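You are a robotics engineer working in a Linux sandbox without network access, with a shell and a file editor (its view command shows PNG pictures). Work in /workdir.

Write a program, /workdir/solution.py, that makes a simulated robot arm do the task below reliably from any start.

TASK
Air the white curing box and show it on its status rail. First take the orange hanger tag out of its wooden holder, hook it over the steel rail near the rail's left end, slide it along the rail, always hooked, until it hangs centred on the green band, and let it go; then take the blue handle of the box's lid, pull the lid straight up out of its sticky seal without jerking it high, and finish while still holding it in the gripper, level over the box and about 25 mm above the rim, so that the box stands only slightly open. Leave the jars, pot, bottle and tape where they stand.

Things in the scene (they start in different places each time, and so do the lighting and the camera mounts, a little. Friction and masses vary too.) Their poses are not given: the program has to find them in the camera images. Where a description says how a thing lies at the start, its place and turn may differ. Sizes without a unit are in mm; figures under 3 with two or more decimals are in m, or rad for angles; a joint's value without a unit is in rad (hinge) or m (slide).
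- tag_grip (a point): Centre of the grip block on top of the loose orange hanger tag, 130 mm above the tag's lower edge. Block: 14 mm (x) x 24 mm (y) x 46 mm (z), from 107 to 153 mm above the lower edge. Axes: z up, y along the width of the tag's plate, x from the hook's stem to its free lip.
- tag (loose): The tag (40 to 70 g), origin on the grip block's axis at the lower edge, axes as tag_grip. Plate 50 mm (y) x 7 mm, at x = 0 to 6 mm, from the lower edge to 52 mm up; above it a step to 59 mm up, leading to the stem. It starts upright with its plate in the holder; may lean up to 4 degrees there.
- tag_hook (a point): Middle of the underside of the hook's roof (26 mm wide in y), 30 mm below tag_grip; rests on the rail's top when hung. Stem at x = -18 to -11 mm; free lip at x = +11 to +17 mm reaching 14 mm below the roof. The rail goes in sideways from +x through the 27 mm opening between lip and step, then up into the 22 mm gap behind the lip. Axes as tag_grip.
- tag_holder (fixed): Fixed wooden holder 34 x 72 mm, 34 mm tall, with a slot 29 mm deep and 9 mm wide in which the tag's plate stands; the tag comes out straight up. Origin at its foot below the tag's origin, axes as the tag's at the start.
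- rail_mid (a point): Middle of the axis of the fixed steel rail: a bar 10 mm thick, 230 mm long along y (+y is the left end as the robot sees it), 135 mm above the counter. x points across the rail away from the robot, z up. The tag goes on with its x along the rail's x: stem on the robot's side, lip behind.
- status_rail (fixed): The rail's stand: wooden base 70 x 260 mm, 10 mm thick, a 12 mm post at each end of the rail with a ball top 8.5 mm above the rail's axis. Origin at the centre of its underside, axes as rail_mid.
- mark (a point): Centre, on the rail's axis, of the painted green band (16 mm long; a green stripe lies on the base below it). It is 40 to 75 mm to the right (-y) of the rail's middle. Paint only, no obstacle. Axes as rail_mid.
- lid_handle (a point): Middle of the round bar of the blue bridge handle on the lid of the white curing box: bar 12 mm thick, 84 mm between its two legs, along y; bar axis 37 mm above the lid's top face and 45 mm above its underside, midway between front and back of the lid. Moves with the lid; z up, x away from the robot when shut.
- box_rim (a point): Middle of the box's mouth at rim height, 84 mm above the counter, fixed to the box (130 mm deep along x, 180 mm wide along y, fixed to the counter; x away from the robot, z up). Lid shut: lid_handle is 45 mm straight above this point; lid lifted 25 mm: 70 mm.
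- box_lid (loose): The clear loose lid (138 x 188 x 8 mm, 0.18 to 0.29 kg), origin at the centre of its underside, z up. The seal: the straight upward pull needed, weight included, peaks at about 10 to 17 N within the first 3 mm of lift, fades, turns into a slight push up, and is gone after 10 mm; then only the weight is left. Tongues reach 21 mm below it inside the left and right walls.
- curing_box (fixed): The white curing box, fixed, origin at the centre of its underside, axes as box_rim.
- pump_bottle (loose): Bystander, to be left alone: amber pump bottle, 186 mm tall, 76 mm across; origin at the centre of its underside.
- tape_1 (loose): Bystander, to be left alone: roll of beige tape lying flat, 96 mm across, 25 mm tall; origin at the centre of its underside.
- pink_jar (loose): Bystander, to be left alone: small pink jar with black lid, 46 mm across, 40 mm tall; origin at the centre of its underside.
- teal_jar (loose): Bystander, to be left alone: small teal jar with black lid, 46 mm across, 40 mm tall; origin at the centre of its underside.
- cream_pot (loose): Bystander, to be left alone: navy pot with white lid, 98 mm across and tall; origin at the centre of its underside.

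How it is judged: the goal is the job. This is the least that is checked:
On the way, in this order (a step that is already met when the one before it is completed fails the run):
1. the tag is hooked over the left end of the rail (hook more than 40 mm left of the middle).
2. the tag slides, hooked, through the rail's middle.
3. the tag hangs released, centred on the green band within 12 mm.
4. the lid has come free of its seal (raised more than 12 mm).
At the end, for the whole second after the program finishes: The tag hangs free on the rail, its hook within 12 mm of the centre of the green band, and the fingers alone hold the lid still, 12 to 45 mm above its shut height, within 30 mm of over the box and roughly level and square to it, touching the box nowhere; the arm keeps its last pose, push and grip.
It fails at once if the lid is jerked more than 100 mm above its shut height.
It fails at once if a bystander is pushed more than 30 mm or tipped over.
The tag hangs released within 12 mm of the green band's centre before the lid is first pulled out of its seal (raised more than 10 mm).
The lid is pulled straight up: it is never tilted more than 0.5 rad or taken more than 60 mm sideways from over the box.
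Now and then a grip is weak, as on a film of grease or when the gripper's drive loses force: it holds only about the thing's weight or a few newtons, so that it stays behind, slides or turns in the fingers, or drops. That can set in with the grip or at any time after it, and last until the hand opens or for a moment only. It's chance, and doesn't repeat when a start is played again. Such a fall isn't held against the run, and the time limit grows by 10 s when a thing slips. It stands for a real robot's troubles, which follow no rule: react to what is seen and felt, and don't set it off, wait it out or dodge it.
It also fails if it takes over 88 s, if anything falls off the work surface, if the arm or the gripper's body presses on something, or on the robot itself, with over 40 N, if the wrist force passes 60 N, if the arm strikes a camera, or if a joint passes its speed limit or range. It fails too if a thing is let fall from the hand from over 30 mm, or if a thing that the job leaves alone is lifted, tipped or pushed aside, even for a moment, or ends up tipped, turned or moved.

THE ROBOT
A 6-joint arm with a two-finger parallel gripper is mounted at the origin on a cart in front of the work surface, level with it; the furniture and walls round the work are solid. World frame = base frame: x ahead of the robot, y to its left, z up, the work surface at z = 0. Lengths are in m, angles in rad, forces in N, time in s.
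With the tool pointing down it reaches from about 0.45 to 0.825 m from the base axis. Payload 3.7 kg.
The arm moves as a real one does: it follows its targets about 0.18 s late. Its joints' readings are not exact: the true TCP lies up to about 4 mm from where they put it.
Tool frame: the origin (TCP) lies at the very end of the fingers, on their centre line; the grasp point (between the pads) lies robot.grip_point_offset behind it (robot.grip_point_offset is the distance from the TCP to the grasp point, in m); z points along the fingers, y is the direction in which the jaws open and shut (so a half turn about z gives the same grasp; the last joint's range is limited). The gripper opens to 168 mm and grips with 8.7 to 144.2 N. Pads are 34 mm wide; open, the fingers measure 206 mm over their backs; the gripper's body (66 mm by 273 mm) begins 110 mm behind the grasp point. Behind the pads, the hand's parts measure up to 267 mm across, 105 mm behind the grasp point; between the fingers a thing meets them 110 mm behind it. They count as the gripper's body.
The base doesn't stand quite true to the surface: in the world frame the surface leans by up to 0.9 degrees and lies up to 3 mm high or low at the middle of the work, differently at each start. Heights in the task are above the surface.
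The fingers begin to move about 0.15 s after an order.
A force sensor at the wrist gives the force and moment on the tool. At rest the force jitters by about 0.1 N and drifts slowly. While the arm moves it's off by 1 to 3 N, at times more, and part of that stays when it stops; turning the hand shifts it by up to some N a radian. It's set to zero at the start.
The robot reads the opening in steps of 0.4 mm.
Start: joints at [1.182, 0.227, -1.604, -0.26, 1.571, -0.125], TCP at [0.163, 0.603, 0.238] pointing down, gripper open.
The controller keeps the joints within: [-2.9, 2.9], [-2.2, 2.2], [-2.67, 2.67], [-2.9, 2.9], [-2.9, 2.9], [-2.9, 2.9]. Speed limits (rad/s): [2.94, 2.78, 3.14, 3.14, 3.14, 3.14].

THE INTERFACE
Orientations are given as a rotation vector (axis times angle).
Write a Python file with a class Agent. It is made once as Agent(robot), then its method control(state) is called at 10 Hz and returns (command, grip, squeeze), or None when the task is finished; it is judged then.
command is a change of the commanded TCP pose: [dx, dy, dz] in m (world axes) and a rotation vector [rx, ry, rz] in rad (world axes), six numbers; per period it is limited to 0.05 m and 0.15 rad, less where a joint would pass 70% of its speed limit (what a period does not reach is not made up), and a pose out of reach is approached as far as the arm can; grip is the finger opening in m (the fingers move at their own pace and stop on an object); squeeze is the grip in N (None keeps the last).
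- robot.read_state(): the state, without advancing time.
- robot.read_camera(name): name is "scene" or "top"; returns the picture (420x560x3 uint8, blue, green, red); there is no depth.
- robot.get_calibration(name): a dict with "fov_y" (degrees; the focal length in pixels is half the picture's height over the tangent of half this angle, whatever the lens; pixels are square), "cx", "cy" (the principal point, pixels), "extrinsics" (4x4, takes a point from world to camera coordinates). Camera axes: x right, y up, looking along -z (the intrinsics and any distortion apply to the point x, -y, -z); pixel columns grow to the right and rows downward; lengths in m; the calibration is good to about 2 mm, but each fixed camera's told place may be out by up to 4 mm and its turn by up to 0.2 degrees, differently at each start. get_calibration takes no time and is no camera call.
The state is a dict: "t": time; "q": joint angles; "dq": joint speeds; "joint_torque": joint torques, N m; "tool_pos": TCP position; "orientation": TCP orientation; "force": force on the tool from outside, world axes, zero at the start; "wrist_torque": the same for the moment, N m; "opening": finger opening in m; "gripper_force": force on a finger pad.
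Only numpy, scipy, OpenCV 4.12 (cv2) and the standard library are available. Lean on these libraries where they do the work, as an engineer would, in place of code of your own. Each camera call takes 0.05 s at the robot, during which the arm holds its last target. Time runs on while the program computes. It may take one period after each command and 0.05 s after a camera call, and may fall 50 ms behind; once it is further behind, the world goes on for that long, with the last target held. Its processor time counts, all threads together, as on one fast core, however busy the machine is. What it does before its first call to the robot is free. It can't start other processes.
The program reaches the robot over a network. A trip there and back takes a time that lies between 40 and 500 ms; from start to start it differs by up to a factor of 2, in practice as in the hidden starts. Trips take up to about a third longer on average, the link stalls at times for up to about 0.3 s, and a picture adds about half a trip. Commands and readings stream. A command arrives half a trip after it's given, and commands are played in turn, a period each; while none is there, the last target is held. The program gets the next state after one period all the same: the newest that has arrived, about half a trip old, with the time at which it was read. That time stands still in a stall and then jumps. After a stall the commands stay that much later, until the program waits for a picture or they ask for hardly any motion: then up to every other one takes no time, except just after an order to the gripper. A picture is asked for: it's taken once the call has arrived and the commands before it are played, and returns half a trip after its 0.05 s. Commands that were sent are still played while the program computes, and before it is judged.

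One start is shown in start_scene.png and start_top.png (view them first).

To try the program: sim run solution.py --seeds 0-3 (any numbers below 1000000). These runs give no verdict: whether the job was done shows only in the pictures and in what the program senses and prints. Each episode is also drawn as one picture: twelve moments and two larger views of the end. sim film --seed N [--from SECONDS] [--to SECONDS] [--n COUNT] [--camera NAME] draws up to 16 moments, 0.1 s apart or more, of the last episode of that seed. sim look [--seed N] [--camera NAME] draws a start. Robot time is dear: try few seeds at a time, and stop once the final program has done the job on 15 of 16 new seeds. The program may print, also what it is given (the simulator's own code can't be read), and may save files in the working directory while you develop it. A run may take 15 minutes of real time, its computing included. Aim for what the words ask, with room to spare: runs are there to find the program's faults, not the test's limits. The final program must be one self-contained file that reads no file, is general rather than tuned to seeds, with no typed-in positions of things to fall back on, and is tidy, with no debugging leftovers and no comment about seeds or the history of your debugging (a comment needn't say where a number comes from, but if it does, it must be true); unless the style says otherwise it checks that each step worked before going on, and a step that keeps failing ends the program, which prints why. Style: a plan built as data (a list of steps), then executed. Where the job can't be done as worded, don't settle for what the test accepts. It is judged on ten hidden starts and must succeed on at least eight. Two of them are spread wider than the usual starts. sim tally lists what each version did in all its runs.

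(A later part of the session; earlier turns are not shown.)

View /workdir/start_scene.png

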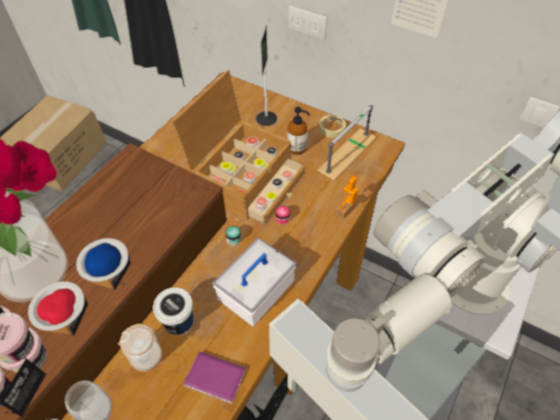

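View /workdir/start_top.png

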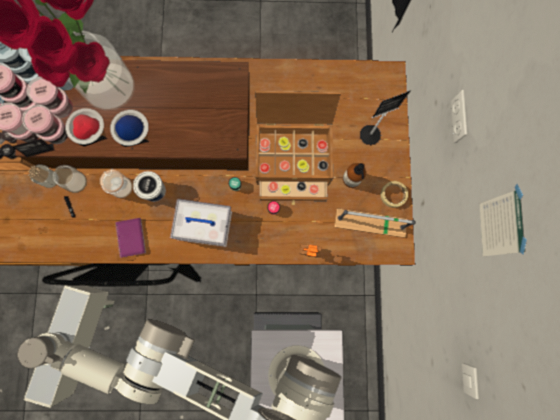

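View /workdir/pics/film_19_0.png

```bash
cd /workdir; cat > a1.py <<'E'
from t1 import *
import sys
log,pics,info=pickle.load(open(sys.argv[1],'rb'))
for i,(tag,st,p,g) in enumerate(log):
    if i%2==0 or tag in('touch','pull','close'): print(i,tag,'%.2f'%st['t'],(p*1e3),(st['tool_pos']-p)*1e3,'F',st['force'],'M',st['wrist_torque']*100,'%.1f %.1f'%(st['opening']*1e3,st['gripper_force']))
ims=[]
for tag,n,im,cal,p,r in pics[2:]:
    v=View(im,cal); u,w=v.project(p-[0,0,.02]).astype(int); c=cv2.resize(im[w-45:w+45,u-35:u+35],None,fx=4,fy=4,interpolation=cv2.INTER_CUBIC); cv2.putText(c,tag,(3,15),0,.6,(255,255,0),2); ims.append(c)
sheet(ims,7,'pics/T.png')
E
python3 a1.py data/p1267.pkl | tr -s ' '
```

View /workdir/pics/T.png

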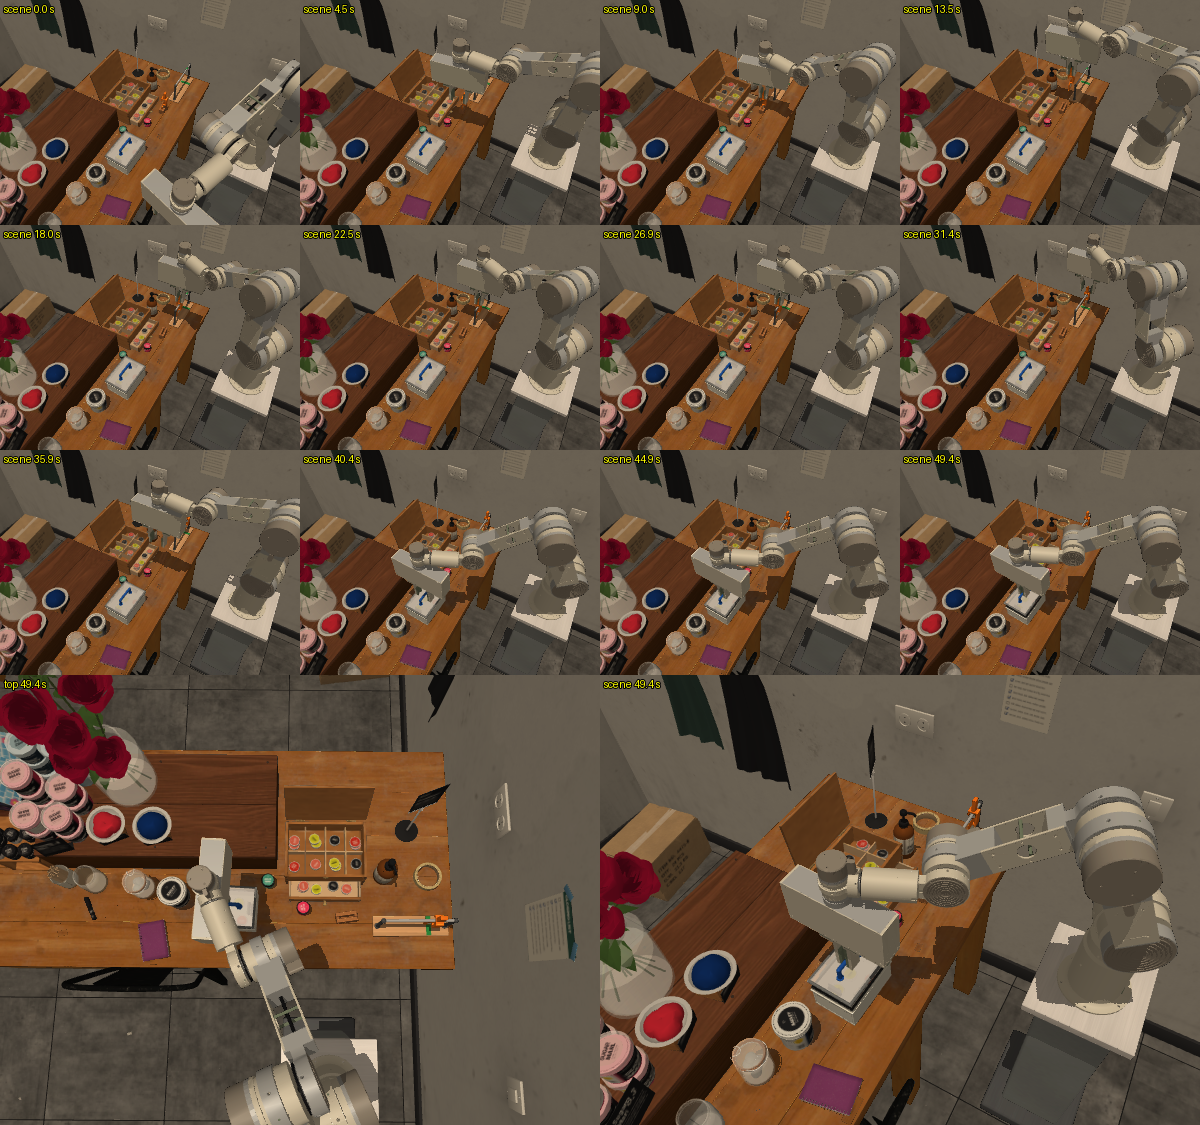

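```text
0 0.00 [166.4 599.8 238.1] [-3.7 3.2 -0.2] F [0. 0. 0.] M [-0. -0.1 0. ] 167.9 0.0
2 1.73 [192.7 576.7 239.2] [-29.9 26.3 -1.2] F [-0. 0.1 -0.4] M [0.7 1.2 0.7] 167.9 0.0
4 1.93 [237.2 537.4 241.1] [-68.3 59.9 -3.1] F [-0.9 1.7 0. ] M [16.8 18.5 0.3] 154.8 0.0
6 2.12 [292.1 489.1 243.4] [-97.2 86. -3.9] F [-2.4 1.5 -0.2] M [11.9 14.3 0.2] 125.3 0.0
8 2.33 [348.9 439. 245.8] [-109.8 98. -3.6] F [-0.8 2.2 0.5] M [6.5 8.3 1.3] 94.2 0.0
10 2.53 [399.6 394.4 247.9] [-103.5 93.9 -2.4] F [-3.8 -0. 0.4] M [2.7 3.8 0.1] 63.6 0.0
12 2.73 [436. 362.3 249.4] [-83.8 76.6 -1.3] F [ 1. 1. -2.2] M [-5.1 -1.4 0.4] 60.2 0.0
14 2.92 [450. 350. 250.] [-50.9 45.9 -0.9] F [ 1.7 -1. -0.6] M [-9.4 -6.3 0.7] 59.8 0.0
16 above 3.12 [453.4 335.9 248.4] [-18.9 28. 2.2] F [ 0.6 -1. -0.5] M [-15.2 -11.1 0.4] 59.8 0.0
18 above 3.33 [462.6 298. 244.2] [-13.8 51.7 6.2] F [-0.6 0. -1.2] M [ 0.8 4.5 -0. ] 59.8 0.0
20 above 3.53 [476. 243.2 238.1] [-22.6 90.2 9.7] F [-0.5 2. -1.6] M [19. 8.4 -0.1] 59.8 0.0
22 above 3.73 [491.8 178.3 230.9] [-28.3 117. 13.5] F [-1.2 1.2 0.1] M [14.2 6.2 0.1] 59.8 0.0
24 above 3.93 [508.4 109.9 223.3] [-31.1 130.8 15.5] F [-2.1 1.6 -1.3] M [9.4 7.6 0.4] 59.8 0.0
26 above 4.13 [524.2 45. 216.1] [-30.7 131.4 16. ] F [-1. -2.8 -0.6] M [3. 4.6 1.1] 59.8 0.0
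28 above 4.33 [537.6 -9.8 210. ] [-28. 121.4 15.5] F [-2.1 0. 0.2] M [-0.1 6.5 0.3] 59.8 0.0
30 above 4.53 [546.8 -47.6 205.8] [-21.9 92.4 11.5] F [-0.3 1. -1.5] M [-5.2 5.8 -0.6] 59.8 0.0
32 above 4.73 [550.2 -61.8 204.2] [-13. 52.8 6.6] F [-0.1 -1.7 0.7] M [-10.5 0.2 -0.5] 59.8 0.0
34 down 4.92 [550.2 -61.8 195.7] [-5.1 17.8 10.6] F [-0.6 -0.8 0. ] M [-12.5 0.8 -1.9] 59.8 0.0
36 down 5.12 [550.2 -61.8 175.4] [-0.8 3.1 29. ] F [-2. -0.9 -0.3] M [-9. 2.6 -0.3] 59.8 0.0
38 down 5.33 [550.2 -61.8 151.1] [ 1.2 1.4 45.4] F [-1.3 0.1 0.3] M [ 3.8 6.5 -0.6] 59.8 0.0
40 down 5.53 [550.2 -61.8 130.8] [ 0.5 1.1 45.6] F [-1.4 -0.5 1.1] M [ 0.4 5.3 -0.2] 59.8 0.0
42 down 5.72 [550.2 -61.8 122.2] [ 0.3 1.1 30.5] F [-0.2 -0.8 0.8] M [1.5 2.6 0.5] 59.8 0.0
44 down 5.92 [550.2 -61.8 122.2] [-0.2 1.3 10.1] F [-0.6 -0. 0.2] M [1.8 4.4 0.6] 59.8 0.0
46 down 6.12 [550.2 -61.8 122.2] [-0.2 0.8 1.5] F [-1.3 0.3 -1. ] M [ 1.7 4.5 -0.6] 59.8 0.0
48 down 6.33 [550.2 -61.8 122.2] [0.6 0.4 1.5] F [-1.1 -0. -0.1] M [ 2.4 4. -0.1] 59.8 0.0
50 down 6.53 [550.2 -61.8 122.2] [0.4 0.4 1. ] F [-1.3 -0.1 -0. ] M [3. 5.9 0.4] 59.8 0.0
51 close 6.62 [550.2 -61.8 122.2] [0.3 0.4 0.8] F [-1.4 0.2 -0.1] M [1.6 4.2 0.2] 59.8 0.0
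52 close 7.22 [550.2 -61.8 122.2] [0.2 0.4 0.5] F [-1.4 0.3 -0.2] M [3. 4.9 1.3] 59.8 0.0
53 close 7.31 [550.2 -61.8 122.2] [0.2 0.4 0.5] F [-1.2 0.4 -0.2] M [ 2.8 4. -0.2] 59.8 0.0
54 close 7.42 [550.2 -61.8 122.2] [0.2 0.4 0.5] F [-1.4 0.4 -0.4] M [2.1 4.1 0.1] 59.5 0.0
55 close 7.52 [550.2 -61.8 122.2] [0.2 0.4 0.5] F [-1.2 0.3 -0.2] M [ 2.3 3.2 -1.4] 47.9 0.0
56 close 7.62 [550.2 -61.8 122.2] [0.2 0.4 0.5] F [-1.3 0.4 -0.1] M [ 3.1 3.7 -0.1] 32.9 0.0
57 close 7.72 [550.2 -61.8 122.2] [0.2 0.4 0.5] F [-1.3 0.2 -0.2] M [ 0.4 5.3 -0.9] 16.1 0.0
58 close 7.83 [550.2 -61.8 122.2] [0.2 0.4 0.5] F [-2.2 0.3 1. ] M [-6.5 40.2 -2.2] 14.2 11.9
59 close 7.92 [550.2 -61.8 122.2] [0.2 0.4 0.5] F [-2.2 0.5 1.1] M [-5.3 38.6 -2. ] 14.2 11.9
60 close 8.03 [550.2 -61.8 122.2] [0.2 0.4 0.5] F [-2.1 0.2 1.2] M [-4.4 39.7 -2.6] 14.2 11.9
61 close 8.12 [550.2 -61.8 122.2] [0.2 0.4 0.5] F [-2.2 0.3 1.1] M [-5.4 40.1 -3.3] 14.2 11.9
62 close 8.22 [550.2 -61.8 122.2] [0.2 0.4 0.5] F [-2.2 0.3 1.2] M [-5.2 39.5 -1.8] 14.2 11.9
63 close 8.32 [550.2 -61.8 122.2] [0.2 0.4 0.5] F [-2.1 0.1 1.1] M [-5.2 40. -2. ] 14.2 11.9
64 close 8.43 [550.2 -61.8 122.2] [0.2 0.4 0.5] F [-2.1 0.3 1.1] M [-6. 39.5 -3. ] 14.2 11.9
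65 close 8.52 [550.2 -61.8 122.2] [0.2 0.4 0.5] F [-2.2 0.3 1. ] M [-4.1 40.9 -2.6] 14.2 11.9
66 close 8.62 [550.2 -61.8 122.2] [0.2 0.4 0.5] F [-2.1 0.2 1.1] M [-5.1 39.7 -3.5] 14.2 11.9
67 close 8.72 [550.2 -61.8 122.2] [0.2 0.4 0.5] F [-2.1 0.2 1.2] M [-5. 39.2 -3.6] 14.2 11.9
68 close 8.82 [550.2 -61.8 122.2] [0.2 0.4 0.5] F [-2.3 0.4 1. ] M [-4.8 39.8 -1.7] 14.2 11.9
69 close 8.92 [550.2 -61.8 122.2] [0.2 0.4 0.5] F [-2.2 0.3 1.1] M [-5.4 39.8 -2.3] 14.2 11.9
70 close 9.03 [550.2 -61.8 122.2] [0.2 0.4 0.5] F [-2.1 0.3 1.2] M [-6. 39.9 -3.6] 14.2 11.9
72 lift 9.45 [550.2 -61.8 128.5] [ 0.2 0.4 -5.7] F [-2.1 0.3 1.1] M [-5.2 39.7 -3.2] 14.2 11.9
74 lift 9.68 [550.2 -61.8 143.4] [ -0. 0.4 -20.6] F [-1.5 0.2 4.3] M [ 1.8 26.9 -1.7] 14.2 11.9
76 lift 9.88 [550.2 -61.8 161.1] [ -1. 0.7 -33.2] F [-1.6 0.1 -1.3] M [ 0.6 4.9 -0.2] 13.8 11.9
78 lift 10.07 [550.2 -61.8 176. ] [ 0.1 0.4 -32.2] F [-2.1 0.9 -1.5] M [-4. 39.3 -2.1] 14.2 12.0
80 lift 10.28 [550.2 -61.8 182.2] [ 0.6 0.2 -20.8] F [-1.8 -0.8 -0.5] M [-0.2 3. 1.1] 13.8 12.0
82 lift 10.48 [550.2 -61.8 182.2] [ 0.6 0.3 -6.1] F [-0.8 0.2 -0.1] M [ 3.3 6.9 -0.4] 13.8 12.0
84 lift 10.67 [550.2 -61.8 182.2] [ 0.4 0.3 -0.5] F [-0.6 -0.3 0.2] M [ 1.3 3. -0.5] 13.8 12.0
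86 lift 10.88 [550.2 -61.8 182.2] [-0.1 0.4 -0.2] F [-1.3 0.1 -0.3] M [ 2.1 4.5 -0.8] 13.8 12.0
88 lift 11.07 [550.2 -61.8 182.2] [0.1 0.4 0.2] F [-1.3 0.1 -1. ] M [1.7 4.1 0.3] 13.8 12.0
90 lift2 11.78 [550.2 -61.8 192.6] [ 0.2 0.4 -9.9] F [-1.3 0.1 -0.9] M [1.6 5.2 0.2] 13.8 12.0
92 lift2 11.97 [550.2 -61.8 217.4] [ -0.1 0.4 -34. ] F [-1. 0. -1.9] M [2.1 2.7 1.4] 13.8 12.0
94 lift2 12.18 [550.2 -61.8 247. ] [ -0.1 0.4 -51.7] F [-1. -0. -2.3] M [2.8 4.4 0.1] 13.8 12.0
96 lift2 12.37 [550.2 -61.8 271.8] [ 0.5 0.3 -53.6] F [-1.2 0.6 -2. ] M [2.6 4.7 0.3] 13.8 12.0
98 lift2 12.57 [550.2 -61.8 282.2] [ 0.9 0.2 -33.9] F [-1.1 1.3 -0.6] M [4.3 5.5 0.2] 13.8 12.0
100 over 12.78 [546.7 -69.2 281.9] [ 4.5 7.6 -9.5] F [-1.1 0.5 -0.6] M [3.4 3.5 0. ] 13.8 12.0
102 over 12.97 [537.7 -88.6 281.1] [12.8 26.8 0.5] F [-0.5 0.2 0.1] M [7.1 0.8 0.5] 13.8 12.0
104 over 13.18 [ 525. -115.7 280. ] [21.6 45.6 2.4] F [-0.7 1.1 0.1] M [12.6 -0.5 0.2] 13.8 12.0
106 over 13.37 [ 510.9 -146. 278.8] [26.7 57.4 2.8] F [-0.6 1. -1.3] M [8.8 1. 0.2] 13.8 12.0
108 over 13.57 [ 497.3 -175.2 277.6] [28.1 60. 3.1] F [-1.5 0.8 -0.9] M [ 3.8 3.4 -0.5] 13.8 12.0
110 over 13.78 [ 486.2 -199. 276.6] [24.8 52.7 2.9] F [-1.3 -0.3 0.8] M [ 3.5 5.2 -1. ] 13.8 12.0
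112 over 13.97 [ 479.6 -213. 276. ] [18.4 39. 2.4] F [-2.2 -0.1 0.8] M [-0.8 5.4 -0.1] 13.8 12.0
114 pre 14.18 [ 478.7 -214.9 273.2] [ 8.1 17. 4. ] F [-1.4 0.2 -0.3] M [-4.7 6.5 0.2] 13.8 12.0
116 pre 14.38 [ 478.7 -214.9 254.9] [ 1.9 3.9 21.6] F [-1. -1.1 -0.3] M [-6.2 7.8 -0.5] 13.8 12.0
118 pre 14.57 [ 478.7 -214.9 227.2] [ 1. 1. 46.1] F [-0.9 -0.4 0.7] M [1. 5. 1.5] 13.8 12.0
120 pre 14.77 [ 478.7 -214.9 199.5] [ 0.7 0.8 55.9] F [-0.7 0.8 1.1] M [3.4 3.6 0.7] 13.8 12.0
122 pre 14.97 [ 478.7 -214.9 181.2] [ 0.5 0.8 46.3] F [-1.4 0.7 -0.7] M [ 2.4 2.4 -0.1] 13.8 12.0
124 pre 15.17 [ 478.7 -214.9 178.4] [ 0.2 1. 23. ] F [-1.7 1.1 -0.9] M [ 1.9 4. -0.5] 13.8 12.0
126 pre 15.38 [ 478.7 -214.9 178.4] [-0.3 1.3 4.2] F [-0.6 -0.5 -1.7] M [ 2.3 2.2 -0.1] 13.8 12.0
128 pre 15.57 [ 478.7 -214.9 178.4] [0.3 0.5 1.4] F [-0.7 -0.2 -0.7] M [ 1.6 2.8 -0.7] 13.8 12.0
130 pre 15.76 [ 478.7 -214.9 178.4] [0.4 0.3 1.3] F [-0.1 0.2 -0.7] M [1.9 1.6 0.5] 13.8 12.0
132 in 15.97 [ 479.3 -214.9 178.4] [-0.3 0.4 0.8] F [-0.7 0.6 -0.9] M [ 3.9 3.8 -1. ] 13.8 12.0
134 in 16.68 [ 483.4 -214.9 178.4] [-4.5 0.4 0.5] F [-0.8 0.5 -0.5] M [4.2 2.7 0.2] 13.8 12.0
136 in 16.87 [ 490.4 -214.8 178.4] [-11.4 0.2 -0.2] F [-0.9 0.2 -1. ] M [ 3.3 6.4 -0.3] 13.8 12.0
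138 in 17.07 [ 499. -214.7 178.4] [-15.3 -0.1 0.3] F [-1. -0.2 -0.4] M [4.6 4.6 0.5] 13.8 12.0
140 in 17.27 [ 507.9 -214.6 178.4] [-16.9 0.1 0.5] F [-1. -0.2 -0.7] M [1.9 3.2 0.3] 13.8 12.0
142 in 17.47 [ 515.8 -214.5 178.4] [-16.4 0.2 0.6] F [-0.9 -0.4 -1.2] M [1. 4.2 0.6] 13.8 12.0
144 in 17.68 [ 521.5 -214.5 178.4] [-13.1 0.3 0.5] F [-1.5 0.7 -0.9] M [ 3.6 2.5 -0. ] 13.8 12.0
146 in 17.88 [ 523.7 -214.5 178.4] [-7.9 0.3 0.5] F [-0.6 0.5 -1.3] M [ 3.7 2.1 -1. ] 13.8 12.0
148 in 18.07 [ 523.7 -214.5 178.4] [-2.5 0.4 0.4] F [-0.5 0.8 -0.4] M [ 3. 0.1 -0.9] 13.8 12.0
150 in 18.27 [ 523.7 -214.5 178.4] [-0.3 0.4 0.5] F [-1. 0. -1.1] M [ 1.8 1.9 -0.8] 13.8 12.0
152 in 18.48 [ 523.7 -214.5 178.4] [0.1 0.3 0.7] F [-0.8 -0.3 -0.7] M [0.6 2.6 0.8] 13.8 12.0
154 in 18.68 [ 523.7 -214.5 178.4] [0.1 0.4 0.6] F [-0.8 -0.1 -0.7] M [2.5 3.2 0.4] 13.8 12.0
156 lower 19.37 [ 523.7 -214.5 177.1] [0.2 0.4 1.9] F [-1.1 -0.2 -0.8] M [1.4 2.9 0.5] 13.8 12.0
158 lower 19.57 [ 523.7 -214.5 173.6] [0.1 0.4 5.2] F [-0.7 -0.2 -0.5] M [ 1.7 3.5 -0.3] 13.8 12.0
160 lower 19.77 [ 523.7 -214.5 169.2] [0.7 0.1 8.8] F [-0.8 0.1 -0.2] M [1.8 1.2 0.4] 13.8 12.0
162 lower 19.97 [ 523.7 -214.5 164.7] [0.3 0.4 9.4] F [-0.9 -0.2 -0.2] M [ 3.1 4.5 -0.2] 13.8 12.0
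164 lower 20.18 [ 523.7 -214.5 161.3] [0.2 0.4 8.1] F [-0.6 -0.1 -0.1] M [ 3.5 2.5 -0.9] 13.8 12.0
166 lower 20.37 [ 523.7 -214.5 159.9] [0.1 0.4 5.3] F [-1.1 -0.6 -0.3] M [1.8 3.9 1. ] 13.8 12.0
168 lower 20.57 [ 523.7 -214.5 159.9] [0.1 0.4 1.9] F [-0.4 0.1 -0.7] M [ 2.8 1.1 -0.6] 13.8 12.0
170 lower 20.77 [ 523.7 -214.5 159.9] [0.1 0.4 0.7] F [-0.7 0.4 -0.6] M [3.5 1.7 0. ] 13.8 12.0
172 lower 20.98 [ 523.7 -214.5 159.9] [0.2 0.4 0.7] F [-0.7 0.2 -0.7] M [ 2.8 2.8 -0.8] 13.8 12.0
174 lower 21.18 [ 523.7 -214.5 159.9] [0.2 0.4 0.6] F [-0.9 0.2 -0.4] M [ 3.5 3.7 -0.7] 13.8 12.0
175 touch 21.27 [ 523.7 -214.5 159.6] [0.2 0.4 0.8] F [-0.7 0.4 -0.4] M [ 3.3 2.6 -0.4] 13.8 12.0
176 touch 21.37 [ 523.7 -214.5 159.3] [0.2 0.4 1.1] F [-0.8 0.4 -0.4] M [ 3.9 4. -0.1] 13.8 12.0
177 touch 21.46 [ 523.7 -214.5 159. ] [0.2 0.4 1.4] F [-0.8 0.6 -0.6] M [ 3.7 3.3 -0. ] 13.8 12.0
178 touch 21.57 [ 523.7 -214.5 158.7] [0.2 0.4 1.7] F [-0.5 0.6 -0.5] M [2.4 3.1 0.2] 13.8 12.0
179 touch 21.67 [ 523.7 -214.5 158.4] [0.2 0.4 1.7] F [-0.7 0.5 -0.8] M [2.9 1.6 0.2] 13.8 12.0
180 touch 21.77 [ 523.7 -214.5 158.1] [0.2 0.5 1.7] F [-0.5 0.8 -0.4] M [ 3.9 2.6 -0.4] 13.8 12.0
181 touch 21.88 [ 523.7 -214.5 157.8] [0.2 0.5 1.7] F [-0.8 0.2 -0.7] M [ 3.8 2.6 -1. ] 13.8 12.0
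182 touch 21.98 [ 523.7 -214.5 157.5] [0.2 0.4 1.7] F [-0.9 0.4 -0.3] M [ 3.3 3.4 -0.5] 13.8 12.0
183 touch 22.07 [ 523.7 -214.5 157.2] [0.2 0.4 1.7] F [-0.9 0.3 -0.4] M [2.7 3.5 0.6] 13.8 12.0
184 touch 22.17 [ 523.7 -214.5 156.9] [0.2 0.4 1.7] F [-0.9 0.4 -0.6] M [3.5 2. 0.2] 13.8 12.0
185 touch 22.27 [ 523.7 -214.5 156.6] [0.2 0.4 1.8] F [-0.9 0.5 -0.4] M [3.1 3.5 0.5] 13.8 12.0
186 touch 22.37 [ 523.7 -214.5 156.3] [0.2 0.4 1.8] F [-0.8 0.9 -0.4] M [ 4.1 2.1 -0.7] 13.8 12.0
187 touch 22.47 [ 523.7 -214.5 156. ] [0.2 0.4 1.8] F [-0.9 0.5 -0.7] M [ 4.4 3.4 -0.4] 13.8 12.0
188 touch 22.56 [ 523.7 -214.5 155.7] [0.2 0.4 1.8] F [-0.7 0.2 -0.6] M [ 3.2 2.2 -0.1] 13.8 12.0
189 touch 22.68 [ 523.7 -214.5 155.4] [0.2 0.4 1.7] F [-0.8 -0.1 -0.8] M [3.2 3.4 1.5] 13.8 12.0
190 touch 22.77 [ 523.7 -214.5 155.1] [0.2 0.4 1.7] F [-0.7 0.1 -0.9] M [2.9 2.5 0.4] 13.8 12.0
191 touch 22.87 [ 523.7 -214.5 154.8] [0.2 0.4 1.8] F [-0.3 0.7 -0.6] M [ 3.9 2.6 -0.6] 13.8 12.0
192 touch 22.97 [ 523.7 -214.5 154.5] [0.3 0.4 1.9] F [-1.5 0.3 1.6] M [10.9 17.4 0.1] 13.8 12.0
193 touch 23.07 [ 523.7 -214.5 154.2] [0.5 0.3 2.1] F [-2.2 0.5 4.4] M [20.6 39.2 0.3] 13.8 12.0
194 touch 23.18 [ 523.7 -214.5 153.9] [0.6 0.2 2.4] F [-3.2 1.2 7.3] M [34.8 66.2 -0.4] 13.8 12.0
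195 touch 23.27 [ 523.7 -214.5 153.6] [0.8 0.1 2.7] F [-3.6 1.5 9.1] M [42.5 80.8 -2.1] 13.8 12.0
196 touch 23.37 [ 523.7 -214.5 153.3] [ 1. -0. 3.] F [-3.9 2. 11.5] M [50.5 96.6 -1.3] 13.8 12.0
197 touch 23.48 [ 523.7 -214.5 153. ] [ 1.2 -0.1 3.2] F [-4.6 2.1 13.5] M [ 60.1 113.3 -0.5] 13.8 12.0
198 touch 23.57 [ 523.7 -214.5 152.7] [ 1.4 -0.2 3.5] F [-4.8 2.4 15.3] M [ 68.4 131.1 -0.6] 13.8 12.0
199 touch 23.67 [ 523.7 -214.5 152.4] [ 1.5 -0.3 3.8] F [-6. 2.5 17.3] M [ 75.6 146.7 -0.9] 13.8 12.0
200 touch 23.77 [ 523.7 -214.5 152.1] [ 1.7 -0.5 4.1] F [-6.3 3. 19.9] M [ 86.5 165.6 -0.9] 13.8 12.0
201 touch 23.86 [ 523.7 -214.5 151.8] [ 1.9 -0.5 4.4] F [-6.5 3.1 21.2] M [ 92.1 174. 0. ] 13.8 12.0
202 touch 23.97 [ 523.7 -214.5 151.5] [ 2.1 -0.7 4.7] F [-7.5 3.3 23.2] M [ 93.5 198.3 -1.2] 13.8 12.0
203 touch 24.07 [ 523.7 -214.5 151.2] [ 2.3 -0.8 4.9] F [-7.1 3.4 24.1] M [ 89.4 196. -1.1] 14.2 12.1
204 touch 24.17 [ 523.7 -214.5 150.9] [ 2.5 -0.8 5.1] F [-6.9 3. 24.6] M [ 82. 190.1 -1.3] 14.2 12.1
205 touch 24.27 [ 523.7 -214.5 150.9] [ 2.6 -0.9 5. ] F [-7.2 3.2 27.2] M [ 88.2 203. -1.3] 14.2 12.1
206 touch 24.37 [ 523.7 -214.5 150.9] [ 2.7 -1. 4.9] F [-6.8 2.7 26.6] M [ 73.1 189. -1. ] 14.2 12.0
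207 touch 24.48 [ 523.7 -214.5 150.9] [ 2.8 -1.1 4.7] F [-7.6 2.6 28.7] M [ 71.9 201.2 -0.9] 14.2 12.1
208 touch 24.57 [ 523.7 -214.5 150.9] [ 2.8 -1.1 4.5] F [-6.8 2.5 27.5] M [ 57.7 184.9 -0.8] 14.2 12.0
209 touch 24.68 [ 523.7 -214.5 150.9] [ 2.8 -1.1 4.5] F [-7.6 3.1 28.9] M [ 75.6 211.6 -1.4] 14.2 12.1
210 touch 24.77 [ 523.7 -214.5 150.9] [ 2.8 -1.1 4.5] F [-7.7 2.9 28.3] M [ 66.5 201.4 -1.4] 14.2 12.1
211 touch 24.87 [ 523.7 -214.5 150.9] [ 2.8 -1.1 4.5] F [-7.6 2.7 28.2] M [ 68.1 202.4 -2.2] 14.2 12.1
212 touch 24.97 [ 523.7 -214.5 150.9] [ 2.8 -1.1 4.5] F [-7.7 3. 28.4] M [ 67.6 203.8 -2.2] 14.2 12.1
214 raise 25.66 [ 523.7 -214.5 153.1] [ 2.8 -1.1 2.3] F [-7.6 3. 28.2] M [ 68.2 203.3 -1.2] 14.2 12.1
216 raise 25.87 [ 523.7 -214.5 156.3] [ 2.8 -1.1 -0.9] F [-7.7 2.8 28.3] M [ 68.5 204.4 -1.2] 14.2 12.1
218 raise 26.06 [ 523.7 -214.5 156.9] [ 1.7 -0.7 -1.6] F [ 2. -2. 12.2] M [-58.8 -85.1 -0.2] 13.8 12.0
220 raise 26.27 [ 523.7 -214.5 156.9] [-0.2 0.5 -1.5] F [-0.8 -0.2 0.4] M [-7.2 -5. 0.5] 13.8 12.0
222 raise 26.47 [ 523.7 -214.5 156.9] [-0.3 0.7 -0.5] F [-0.7 -0.3 -0.7] M [-0. 2.6 -0.3] 13.8 12.0
224 raise 26.67 [ 523.7 -214.5 156.9] [0. 0.5 0.2] F [-1. 0. -0.9] M [ 1.4 3. -0.1] 13.8 12.0
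226 slide 26.86 [ 523.7 -215.1 156.9] [0.1 1.1 0.4] F [-1.2 -0.2 -0.9] M [ 1.1 2.7 -1. ] 13.8 12.0
228 slide 26.92 [ 523.8 -219.6 156.9] [0.1 5.6 0.4] F [-1. -0.2 -1. ] M [1.1 4. 0.4] 13.8 12.0
230 slide 27.27 [ 523.9 -227.8 156.9] [ 0. 13.8 0.5] F [-1. -0.1 -0.9] M [1.6 3.3 0.5] 13.8 12.0
232 slide 27.47 [ 524. -239. 156.9] [ 0.3 24.4 1.1] F [-1.1 0.7 -0.3] M [6.7 4.1 0.5] 13.8 12.0
234 slide 27.65 [ 524.1 -252.4 156.9] [ 0.2 33.5 1.2] F [-1.2 0.4 -0.6] M [7.3 4. 0.4] 13.8 12.0
236 slide 27.86 [ 524.3 -267.2 156.9] [-0.2 39.7 0.6] F [-1. 0.4 -0.6] M [6.9 2.3 0.2] 13.8 12.0
238 slide 28.06 [ 524.5 -282.6 156.9] [-0.3 44. 0.6] F [-0.4 0.1 -0.2] M [4.2 1.7 0.9] 13.8 12.0
240 slide 28.26 [ 524.6 -297.7 156.9] [-0.3 46. 0.5] F [-1.9 0.4 -0.8] M [ 4.9 2.8 -0.4] 13.8 12.0
242 slide 28.42 [ 524.8 -311.9 156.9] [-0.3 48.7 0.5] F [-1.9 0.1 0. ] M [3.8 3.2 0. ] 13.8 12.0
244 slide 28.42 [ 524.9 -324.3 156.9] [-0.5 61.1 0.5] F [-1.9 0.1 0. ] M [3.8 3.2 0. ] 13.8 12.0
246 slide 28.87 [ 525. -334.2 156.9] [-0.3 38.3 0.3] F [-1.7 0.3 -0.7] M [ 3.5 5.1 -0.1] 13.8 12.0
248 slide 29.07 [ 525.1 -340.7 156.9] [ 0. 32.1 0.8] F [-0.2 0.1 0. ] M [ 3.6 1.4 -0.1] 13.8 12.0
250 slide 29.26 [ 525.1 -343. 156.9] [-0.1 22.2 0.4] F [-1.1 -0.1 -0.6] M [1. 1.8 0.4] 13.8 12.0
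252 slide 29.46 [ 525.1 -343. 156.9] [ 0. 11.8 0.5] F [-1.1 0.4 -0.6] M [-0.3 2.1 -0.3] 13.8 12.0
254 slide 29.66 [ 525.1 -343. 156.9] [0.1 4.5 0.5] F [-0.5 -0.1 -1.2] M [-0.4 3.2 0.9] 13.8 12.0
256 slide 29.86 [ 525.1 -343. 156.9] [0.2 1.2 0.5] F [-0.7 0.6 -0.6] M [1.5 2.5 0.3] 13.8 12.0
258 slide 30.06 [ 525.1 -343. 156.9] [0.3 0.7 0.7] F [-0.8 0.5 -0.4] M [ 4.9 3.2 -0.3] 13.8 12.0
260 open 30.86 [ 525.1 -343. 156.9] [0.2 0.4 0.5] F [-0.7 0.4 -0.5] M [ 2.8 1.6 -0.2] 13.8 12.0
262 open 31.07 [ 525.1 -343. 156.9] [0.2 0.4 0.5] F [-0.7 0.4 0.3] M [ 3.5 2.8 -0.1] 15.0 0.0
264 open 31.26 [ 525.1 -343. 156.9] [0.2 0.4 0.5] F [-0.8 0.5 0.1] M [ 3.9 2.3 -0. ] 41.1 0.0
266 open 31.47 [ 525.1 -343. 156.9] [0.2 0.4 0.5] F [-0.7 0.5 0.1] M [ 3.6 1. -0. ] 59.5 0.0
268 open 31.67 [ 525.1 -343. 156.9] [0.2 0.4 0.5] F [-0.7 0.4 0. ] M [4. 1.7 0.1] 59.8 0.0
270 open 31.86 [ 525.1 -343. 156.9] [0.2 0.4 0.5] F [-0.6 0.4 0.2] M [3.6 2.2 0.7] 59.8 0.0
272 up 32.05 [ 525.1 -343. 164.8] [ 0.2 0.4 -7.4] F [-0.6 0.3 0. ] M [ 2.4 2.8 -0.2] 59.8 0.0
274 up 32.27 [ 525.1 -343. 183.7] [ 0. 0.6 -26.1] F [-0.6 0.2 -0.3] M [ 2.2 0.2 -0.7] 59.8 0.0
276 up 32.45 [ 525.1 -343. 206.2] [ -0.2 0.8 -41.9] F [-1.2 0.3 -1.1] M [ 1.5 1.8 -0.3] 59.8 0.0
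278 up 32.66 [ 525.1 -343. 225. ] [ 0.4 0.3 -40.5] F [-0.2 -0.4 -0.8] M [ 1.4 1.8 -0.5] 59.8 0.0
280 up 32.86 [ 525.1 -343. 232.9] [ 0.6 0.1 -26.3] F [-0.9 -0.3 -0.6] M [ 1.2 3.3 -1.3] 59.8 0.0
282 up 33.07 [ 525.1 -343. 232.9] [ 0.6 0.1 -7.5] F [-0.8 0.1 0.9] M [2.9 3.7 0.8] 59.8 0.0
284 up 33.32 [ 525.1 -343. 232.9] [ 0.2 0.4 -0.4] F [-0.4 0.1 0.1] M [2.8 1.6 0.2] 59.8 0.0
286 up 33.51 [ 525.1 -343. 232.9] [ 0. 0.6 -0.2] F [-0.8 0.5 -0.1] M [ 1.9 2. -0.3] 59.8 0.0
288 up 33.72 [ 525.1 -343. 232.9] [0.1 0.5 0.3] F [-0.5 0.4 -0.4] M [ 3.4 1. -0.5] 59.8 0.0
290 tolid 34.41 [ 526. -330.7 232.7] [ -0.7 -11.9 0.7] F [-0.6 0.3 -0.2] M [4.5 2. 0.3] 59.8 0.0
292 tolid 34.62 [ 528.3 -296.5 232.1] [ -3. -45.7 1.9] F [-1. -0.9 0.4] M [-10. 0.9 0.1] 59.8 0.0
294 tolid 34.82 [ 531.9 -244.7 231.2] [ -6.1 -82.7 1.6] F [-0.9 -0.2 0.3] M [-14. 4.1 -0.6] 59.8 0.0
296 tolid 35.01 [ 536.3 -179.3 230. ] [ -7.5 -114.2 2.9] F [-0.6 -1.2 -1.2] M [-11. 3.9 0.2] 59.8 0.0
298 tolid 35.22 [ 541.4 -104.6 228.6] [ -8.6 -136.6 3.9] F [-1.1 -1.3 1.1] M [-10. 4. 1.] 59.8 0.0
300 tolid 35.42 [546.9 -24.7 227.1] [ -9.4 -152.6 4.4] F [-1.4 -1.3 -0.3] M [-6.2 4.7 0.8] 59.8 0.0
302 tolid 35.62 [552.4 56.3 225.7] [ -9.5 -159.5 5. ] F [-1.2 0.3 0.7] M [-1. 2.6 0.3] 59.8 0.0
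304 tolid 35.82 [557.8 134.2 224.2] [ -9.3 -158. 5.3] F [ 0.8 0.8 -1. ] M [-0.8 -1.5 0.5] 59.8 0.0
306 tolid 36.01 [562.6 204.7 223. ] [ -9.7 -151.3 5. ] F [-0.2 -0.3 0.8] M [ 2.7 3.6 -0.7] 59.8 0.0
308 tolid 36.22 [566.6 263.9 221.9] [ -8.6 -129.8 4.5] F [-2.3 -1.2 -1. ] M [ 5.5 2.4 -1.1] 59.8 0.0
310 tolid 36.41 [569.6 307.4 221.1] [ -7.1 -105.7 4.1] F [-1.6 2.6 -2.3] M [9.2 3.5 0.8] 59.8 0.0
312 tolid 36.61 [571.2 331.1 220.7] [ -5.3 -70. 3.1] F [-0.3 1.6 -1.1] M [11.1 2.5 1.2] 59.8 0.0
314 tolid 36.81 [571.4 334.3 220.6] [ -3.2 -29.1 1.8] F [-0.8 0.9 0. ] M [14.8 3.3 -0.3] 59.8 0.0
316 tolid 37.01 [571.4 334.3 220.6] [-1.4 -5.3 0.8] F [ 0.2 1.3 -0.3] M [15.3 3.7 0.3] 59.8 0.0
318 tolid 37.21 [571.4 334.3 220.6] [ 0.1 -0.9 0.9] F [-0.4 -0.5 0.1] M [0.8 2.7 0.3] 59.8 0.0
320 tolid 37.41 [571.4 334.3 220.6] [ 0.5 -0.5 1.3] F [-0.4 -0.2 0.2] M [0.7 1.9 0.7] 59.8 0.0
322 down 37.62 [571.4 334.3 217.7] [0.3 0.1 3.6] F [-0.5 -0.4 -0.3] M [0.8 2.8 0.3] 59.8 0.0
324 down 38.31 [571.4 334.3 198.4] [ 0.2 0.4 22.8] F [-0.6 -0.4 0. ] M [-0.9 3.7 0. ] 59.8 0.0
326 down 38.52 [571.4 334.3 169.1] [ 1. 0.8 48.6] F [-0.8 0.1 1.7] M [ 2.3 2.2 -0.4] 59.8 0.0
328 down 38.72 [571.4 334.3 139.8] [ 0.5 0.6 57.7] F [-0.4 0. -0.1] M [1.5 3.9 0.1] 59.8 0.0
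330 down 38.91 [571.4 334.3 120.5] [ 0.3 0.5 49.8] F [-0.5 -0.4 0.6] M [ 2.1 1.6 -1.4] 59.8 0.0
332 down 39.11 [571.4 334.3 117.6] [-0.2 0.3 23.7] F [-0.8 0.4 -1.4] M [2.8 2.9 0.8] 59.8 0.0
334 down 39.31 [571.4 334.3 117.6] [-0.7 0.1 4.4] F [-0.9 0.2 -1.5] M [1.9 2.1 0.2] 59.8 0.0
336 down 39.52 [571.4 334.3 117.6] [0.3 0.5 1.5] F [-1. 0.4 0. ] M [ 2.2 2.1 -0.7] 59.8 0.0
338 down 39.72 [571.4 334.3 117.6] [0.5 0.6 1.4] F [-0.5 0.4 0.2] M [ 1.9 3.5 -1.1] 59.8 0.0
340 close 39.91 [571.4 334.3 117.6] [0.3 0.5 0.9] F [-0.6 0.4 0.4] M [3.1 3.1 0.8] 59.8 0.0
341 close 40.51 [571.4 334.3 117.6] [0.2 0.4 0.5] F [-0.6 0.5 -0. ] M [1.9 2.7 0.3] 59.8 0.0
342 close 40.60 [571.4 334.3 117.6] [0.2 0.4 0.5] F [-0.6 0.7 0. ] M [ 2.8 2.7 -0.7] 59.8 0.0
343 close 40.70 [571.4 334.3 117.6] [0.2 0.4 0.5] F [-0.5 0.5 -0.1] M [2.8 1.2 0. ] 59.5 0.0
344 close 40.80 [571.4 334.3 117.6] [0.2 0.4 0.5] F [-0.6 0.4 -0. ] M [ 3.4 3.4 -1. ] 47.9 0.0
345 close 40.89 [571.4 334.3 117.6] [0.2 0.4 0.5] F [-0.6 0.8 -0.1] M [ 3.8 2.9 -0.9] 34.0 0.0
346 close 41.01 [571.4 334.3 117.6] [0.2 0.4 0.5] F [-0.7 0.7 0. ] M [ 4. 1.8 -0.3] 16.1 0.0
347 close 41.10 [571.4 334.3 117.6] [0.1 0.5 0.5] F [-0.5 0.2 0.1] M [-9.3 -2.7 -2.4] 11.6 12.0
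348 close 41.20 [571.4 334.3 117.6] [0.1 0.5 0.5] F [-0.4 0.4 0. ] M [-9.2 -2.4 -4.5] 11.6 12.0
349 close 41.31 [571.4 334.3 117.6] [0.1 0.5 0.5] F [-0.3 0.3 0. ] M [-7.4 -3.4 -4. ] 11.6 12.0
350 close 41.40 [571.4 334.3 117.6] [0.1 0.5 0.5] F [-0.4 0.1 0.2] M [-8.4 -2.3 -1.9] 11.6 12.0
351 close 41.51 [571.4 334.3 117.6] [0.1 0.5 0.5] F [-0.4 0.4 0. ] M [-9.1 -2.4 -1.5] 11.6 12.0
352 close 41.61 [571.4 334.3 117.6] [0.1 0.5 0.5] F [-0.4 0.3 0.2] M [-8.8 -2.7 -3.7] 11.6 12.0
353 close 41.70 [571.4 334.3 117.6] [0.1 0.5 0.5] F [-0.3 0.3 0.1] M [-8. -2.8 -3.2] 11.6 12.0
354 close 41.80 [571.4 334.3 117.6] [0.1 0.5 0.5] F [-0.3 0.2 0.2] M [-8.2 -2.5 -2.8] 11.6 12.0
355 close 41.90 [571.4 334.3 117.6] [0.1 0.5 0.5] F [-0.4 0.1 0.1] M [-8.5 -3.8 -2.7] 11.6 12.0
356 close 42.00 [571.4 334.3 117.6] [0.1 0.5 0.5] F [-0.4 0.3 0.3] M [-10. -3.5 -3. ] 11.6 12.0
357 close 42.10 [571.4 334.3 117.6] [0.1 0.5 0.5] F [-0.4 0.2 0.1] M [-9.5 -1.8 -3.8] 11.6 12.0
358 close 42.21 [571.4 334.3 117.6] [0.1 0.5 0.5] F [-0.3 0.5 -0. ] M [-7.7 -2.9 -3.4] 11.6 12.0
359 close 42.31 [571.4 334.3 117.6] [0.1 0.5 0.5] F [-0.3 0.3 0. ] M [-9.4 -2.7 -2.4] 11.6 12.0
360 sq 42.41 [571.4 334.3 117.6] [0.1 0.5 0.5] F [-0.3 0.3 0. ] M [-9.6 -4.1 -3.4] 11.6 12.0
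362 sq 42.60 [571.4 334.3 117.6] [0.1 0.5 0.5] F [-0.8 0.1 0.1] M [-9.7 5.5 -4.3] 11.2 50.0
364 sq 42.81 [571.4 334.3 117.6] [0.1 0.5 0.5] F [-0.7 0.3 0.1] M [-9.6 6.2 -3.8] 11.2 50.0
366 sq 43.00 [571.4 334.3 117.6] [0.1 0.5 0.5] F [-0.8 0.1 0.3] M [-9.3 6.7 -3.3] 11.2 50.0
368 sq 43.19 [571.4 334.3 117.6] [0.1 0.5 0.5] F [-0.7 0.3 0.2] M [-9.5 6.7 -3.9] 11.2 50.0
370 pull 43.41 [571.4 334.3 118.5] [ 0.1 0.5 -0.4] F [-0.8 0.4 0. ] M [-9.7 6.4 -3.3] 11.2 50.0
371 pull 43.76 [571.4 334.3 119.3] [ 0.1 0.5 -1.2] F [-0.8 0.3 0.2] M [-9.2 6.4 -4. ] 11.2 50.0
372 pull 43.86 [571.4 334.3 120.2] [ 0.1 0.5 -2.1] F [-0.8 0.4 0.2] M [-9.9 7. -3.7] 11.2 50.0
373 pull 43.88 [571.4 334.3 121.1] [ 0.1 0.5 -3. ] F [-0.7 0.1 0.2] M [-9.9 5.9 -4.4] 11.2 50.0
374 pull 44.07 [571.4 334.3 121.9] [-0.1 0.4 -3.8] F [0.7 0.9 1.2] M [ 18.5 -30.8 0.5] 11.2 50.0
375 pull 44.15 [571.4 334.3 122.8] [-0.6 0.3 -4.7] F [-0. 1.7 -2.5] M [ 36.2 -12.8 6.1] 11.2 50.0
376 pull 44.27 [571.4 334.3 123.7] [-1. 0.1 -5. ] F [ 0.1 1.5 -8.1] M [ 46.2 -15. 4.2] 11.2 50.0
377 pull 44.36 [571.4 334.3 124.5] [-1.3 -0. -5.6] F [ -0.1 1.2 -13.6] M [ 44.6 -25.8 5.9] 11.2 50.0
378 pull 44.46 [571.4 334.3 125.4] [-1.3 -0. -5.7] F [ -1.2 1.4 -13.6] M [32.7 8.4 5. ] 11.2 50.0
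379 pull 44.56 [571.4 334.3 126.3] [-0.4 0.4 -4.4] F [-2.2 0.2 -6.8] M [ 8.1 46.8 7.3] 11.2 50.0
380 pull 44.66 [571.4 334.3 127.1] [ 0.7 0.8 -2.8] F [-1.8 -1. 0.3] M [-30. 62.1 7.3] 11.2 50.0
381 pull 44.76 [571.4 334.3 128. ] [ 1.4 0.8 -1.7] F [-2.3 -2.8 3.9] M [-82.5 52.7 7.8] 11.2 50.0
382 pull 44.87 [571.4 334.3 128.9] [ 1.3 0.4 -1.9] F [-1. -2. 3.3] M [-63.6 10.8 6.5] 11.2 50.0
383 pull 44.96 [571.4 334.3 129.7] [ 0.9 0.4 -2.7] F [ 0. -0.4 1.6] M [-16.2 -8.4 4.8] 11.2 50.0
384 pull 45.07 [571.4 334.3 130.6] [ 0.3 0.4 -3.4] F [ 0. -0.2 -0.5] M [ -0.9 -11.6 2.2] 11.2 50.0
385 pull 45.17 [571.4 334.3 131.5] [-0.2 0.3 -4. ] F [-0.8 -0.2 -2.8] M [5.9 3.1 0. ] 11.2 50.0
386 pull 45.26 [571.4 334.3 132.3] [-0.2 0.3 -4.2] F [-0.7 -0. -2.8] M [0.4 3.8 0. ] 11.2 50.0
387 pull 45.35 [571.4 334.3 133.2] [-0.1 0.4 -4. ] F [-0.7 -0. -2.6] M [ 2.2 3.6 -0.7] 11.2 50.0
388 pull 45.47 [571.4 334.3 134.1] [ 0.1 0.4 -3.6] F [-0.9 -0.2 -2.7] M [ 0.4 3.2 -0.2] 11.2 50.0
389 pull 45.57 [571.4 334.3 134.9] [ 0.1 0.5 -3.6] F [-1. -0.3 -2.4] M [ 1.2 3.6 -0.1] 11.2 50.0
390 pull 45.67 [571.4 334.3 135.8] [ 0.1 0.5 -3.6] F [-1.1 0.3 -2.7] M [1.5 3.2 0. ] 11.2 50.0
391 pull 45.76 [571.4 334.3 136.7] [ 0.1 0.5 -3.6] F [-1. 0.5 -2.4] M [ 2.3 3.9 -0.5] 11.2 50.0
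392 pull 45.85 [571.4 334.3 137.5] [ 0.1 0.5 -3.7] F [-0.5 0.2 -2.4] M [ 3.1 3.6 -1.4] 11.2 50.0
393 pull 45.97 [571.4 334.3 138.4] [ 0.1 0.5 -3.5] F [-0.6 0.2 -2.7] M [ 2.3 2.9 -0.2] 11.2 50.0
394 pull 46.06 [571.4 334.3 139.3] [ 0.1 0.5 -3.6] F [-0.6 0.1 -2.5] M [ 2.1 2.4 -0.1] 11.2 50.0
395 pull 46.16 [571.4 334.3 140.1] [ 0.1 0.5 -3.6] F [-0.7 0.2 -2.6] M [0.7 4.2 0.3] 11.2 50.0
396 pull 46.25 [571.4 334.3 141. ] [ 0.1 0.5 -3.7] F [-0.6 0.2 -2.6] M [2.1 3.2 0.6] 11.2 50.0
397 pull 46.36 [571.4 334.3 141.9] [ 0.1 0.5 -3.6] F [-0.9 0.2 -2.9] M [2.9 3.8 0.6] 11.2 50.0
398 pull 46.46 [571.4 334.3 142.7] [ 0.1 0.5 -3.6] F [-0.6 0.6 -3.2] M [ 1.5 3. -0.1] 11.2 50.0
399 pull 46.56 [571.4 334.3 143.6] [ 0.1 0.5 -3.6] F [-0.5 -0.1 -2.6] M [ 0.1 3.4 -0.7] 11.2 50.0
400 pull 46.67 [571.4 334.3 143.6] [ 0.1 0.5 -2.6] F [-0.8 0.3 -2.4] M [ 1.7 3. -0.1] 11.2 50.0
401 pull 46.76 [571.4 334.3 143.6] [ 0.1 0.5 -1.8] F [-0.9 0.4 -2.4] M [1.3 3.5 0.5] 11.2 50.0
402 pull 46.87 [571.4 334.3 143.6] [ 0.1 0.5 -0.9] F [-0.3 0.6 -2.6] M [2.2 1.7 0.6] 11.2 50.0
403 pull 46.96 [571.4 334.3 143.6] [ 0.2 0.5 -0.1] F [-0.7 0.4 -2.5] M [1.9 3.4 0.9] 11.2 50.0
404 pull 47.07 [571.4 334.3 143.6] [0.2 0.5 0.5] F [-0.9 0.4 -2.5] M [ 3.5 4.2 -0.4] 11.2 50.0
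405 pull 47.15 [571.4 334.3 143.6] [0.2 0.5 0.5] F [-0.7 0.5 -2.5] M [3. 3.4 0.3] 11.2 50.0
406 pull 47.27 [571.4 334.3 143.6] [0.1 0.5 0.5] F [-0.7 0.5 -2.5] M [ 3.3 2.7 -1.4] 11.2 50.0
407 pull 47.37 [571.4 334.3 143.6] [0.1 0.5 0.5] F [-0.8 0.4 -2.5] M [3.3 4.8 0.1] 11.2 50.0
```

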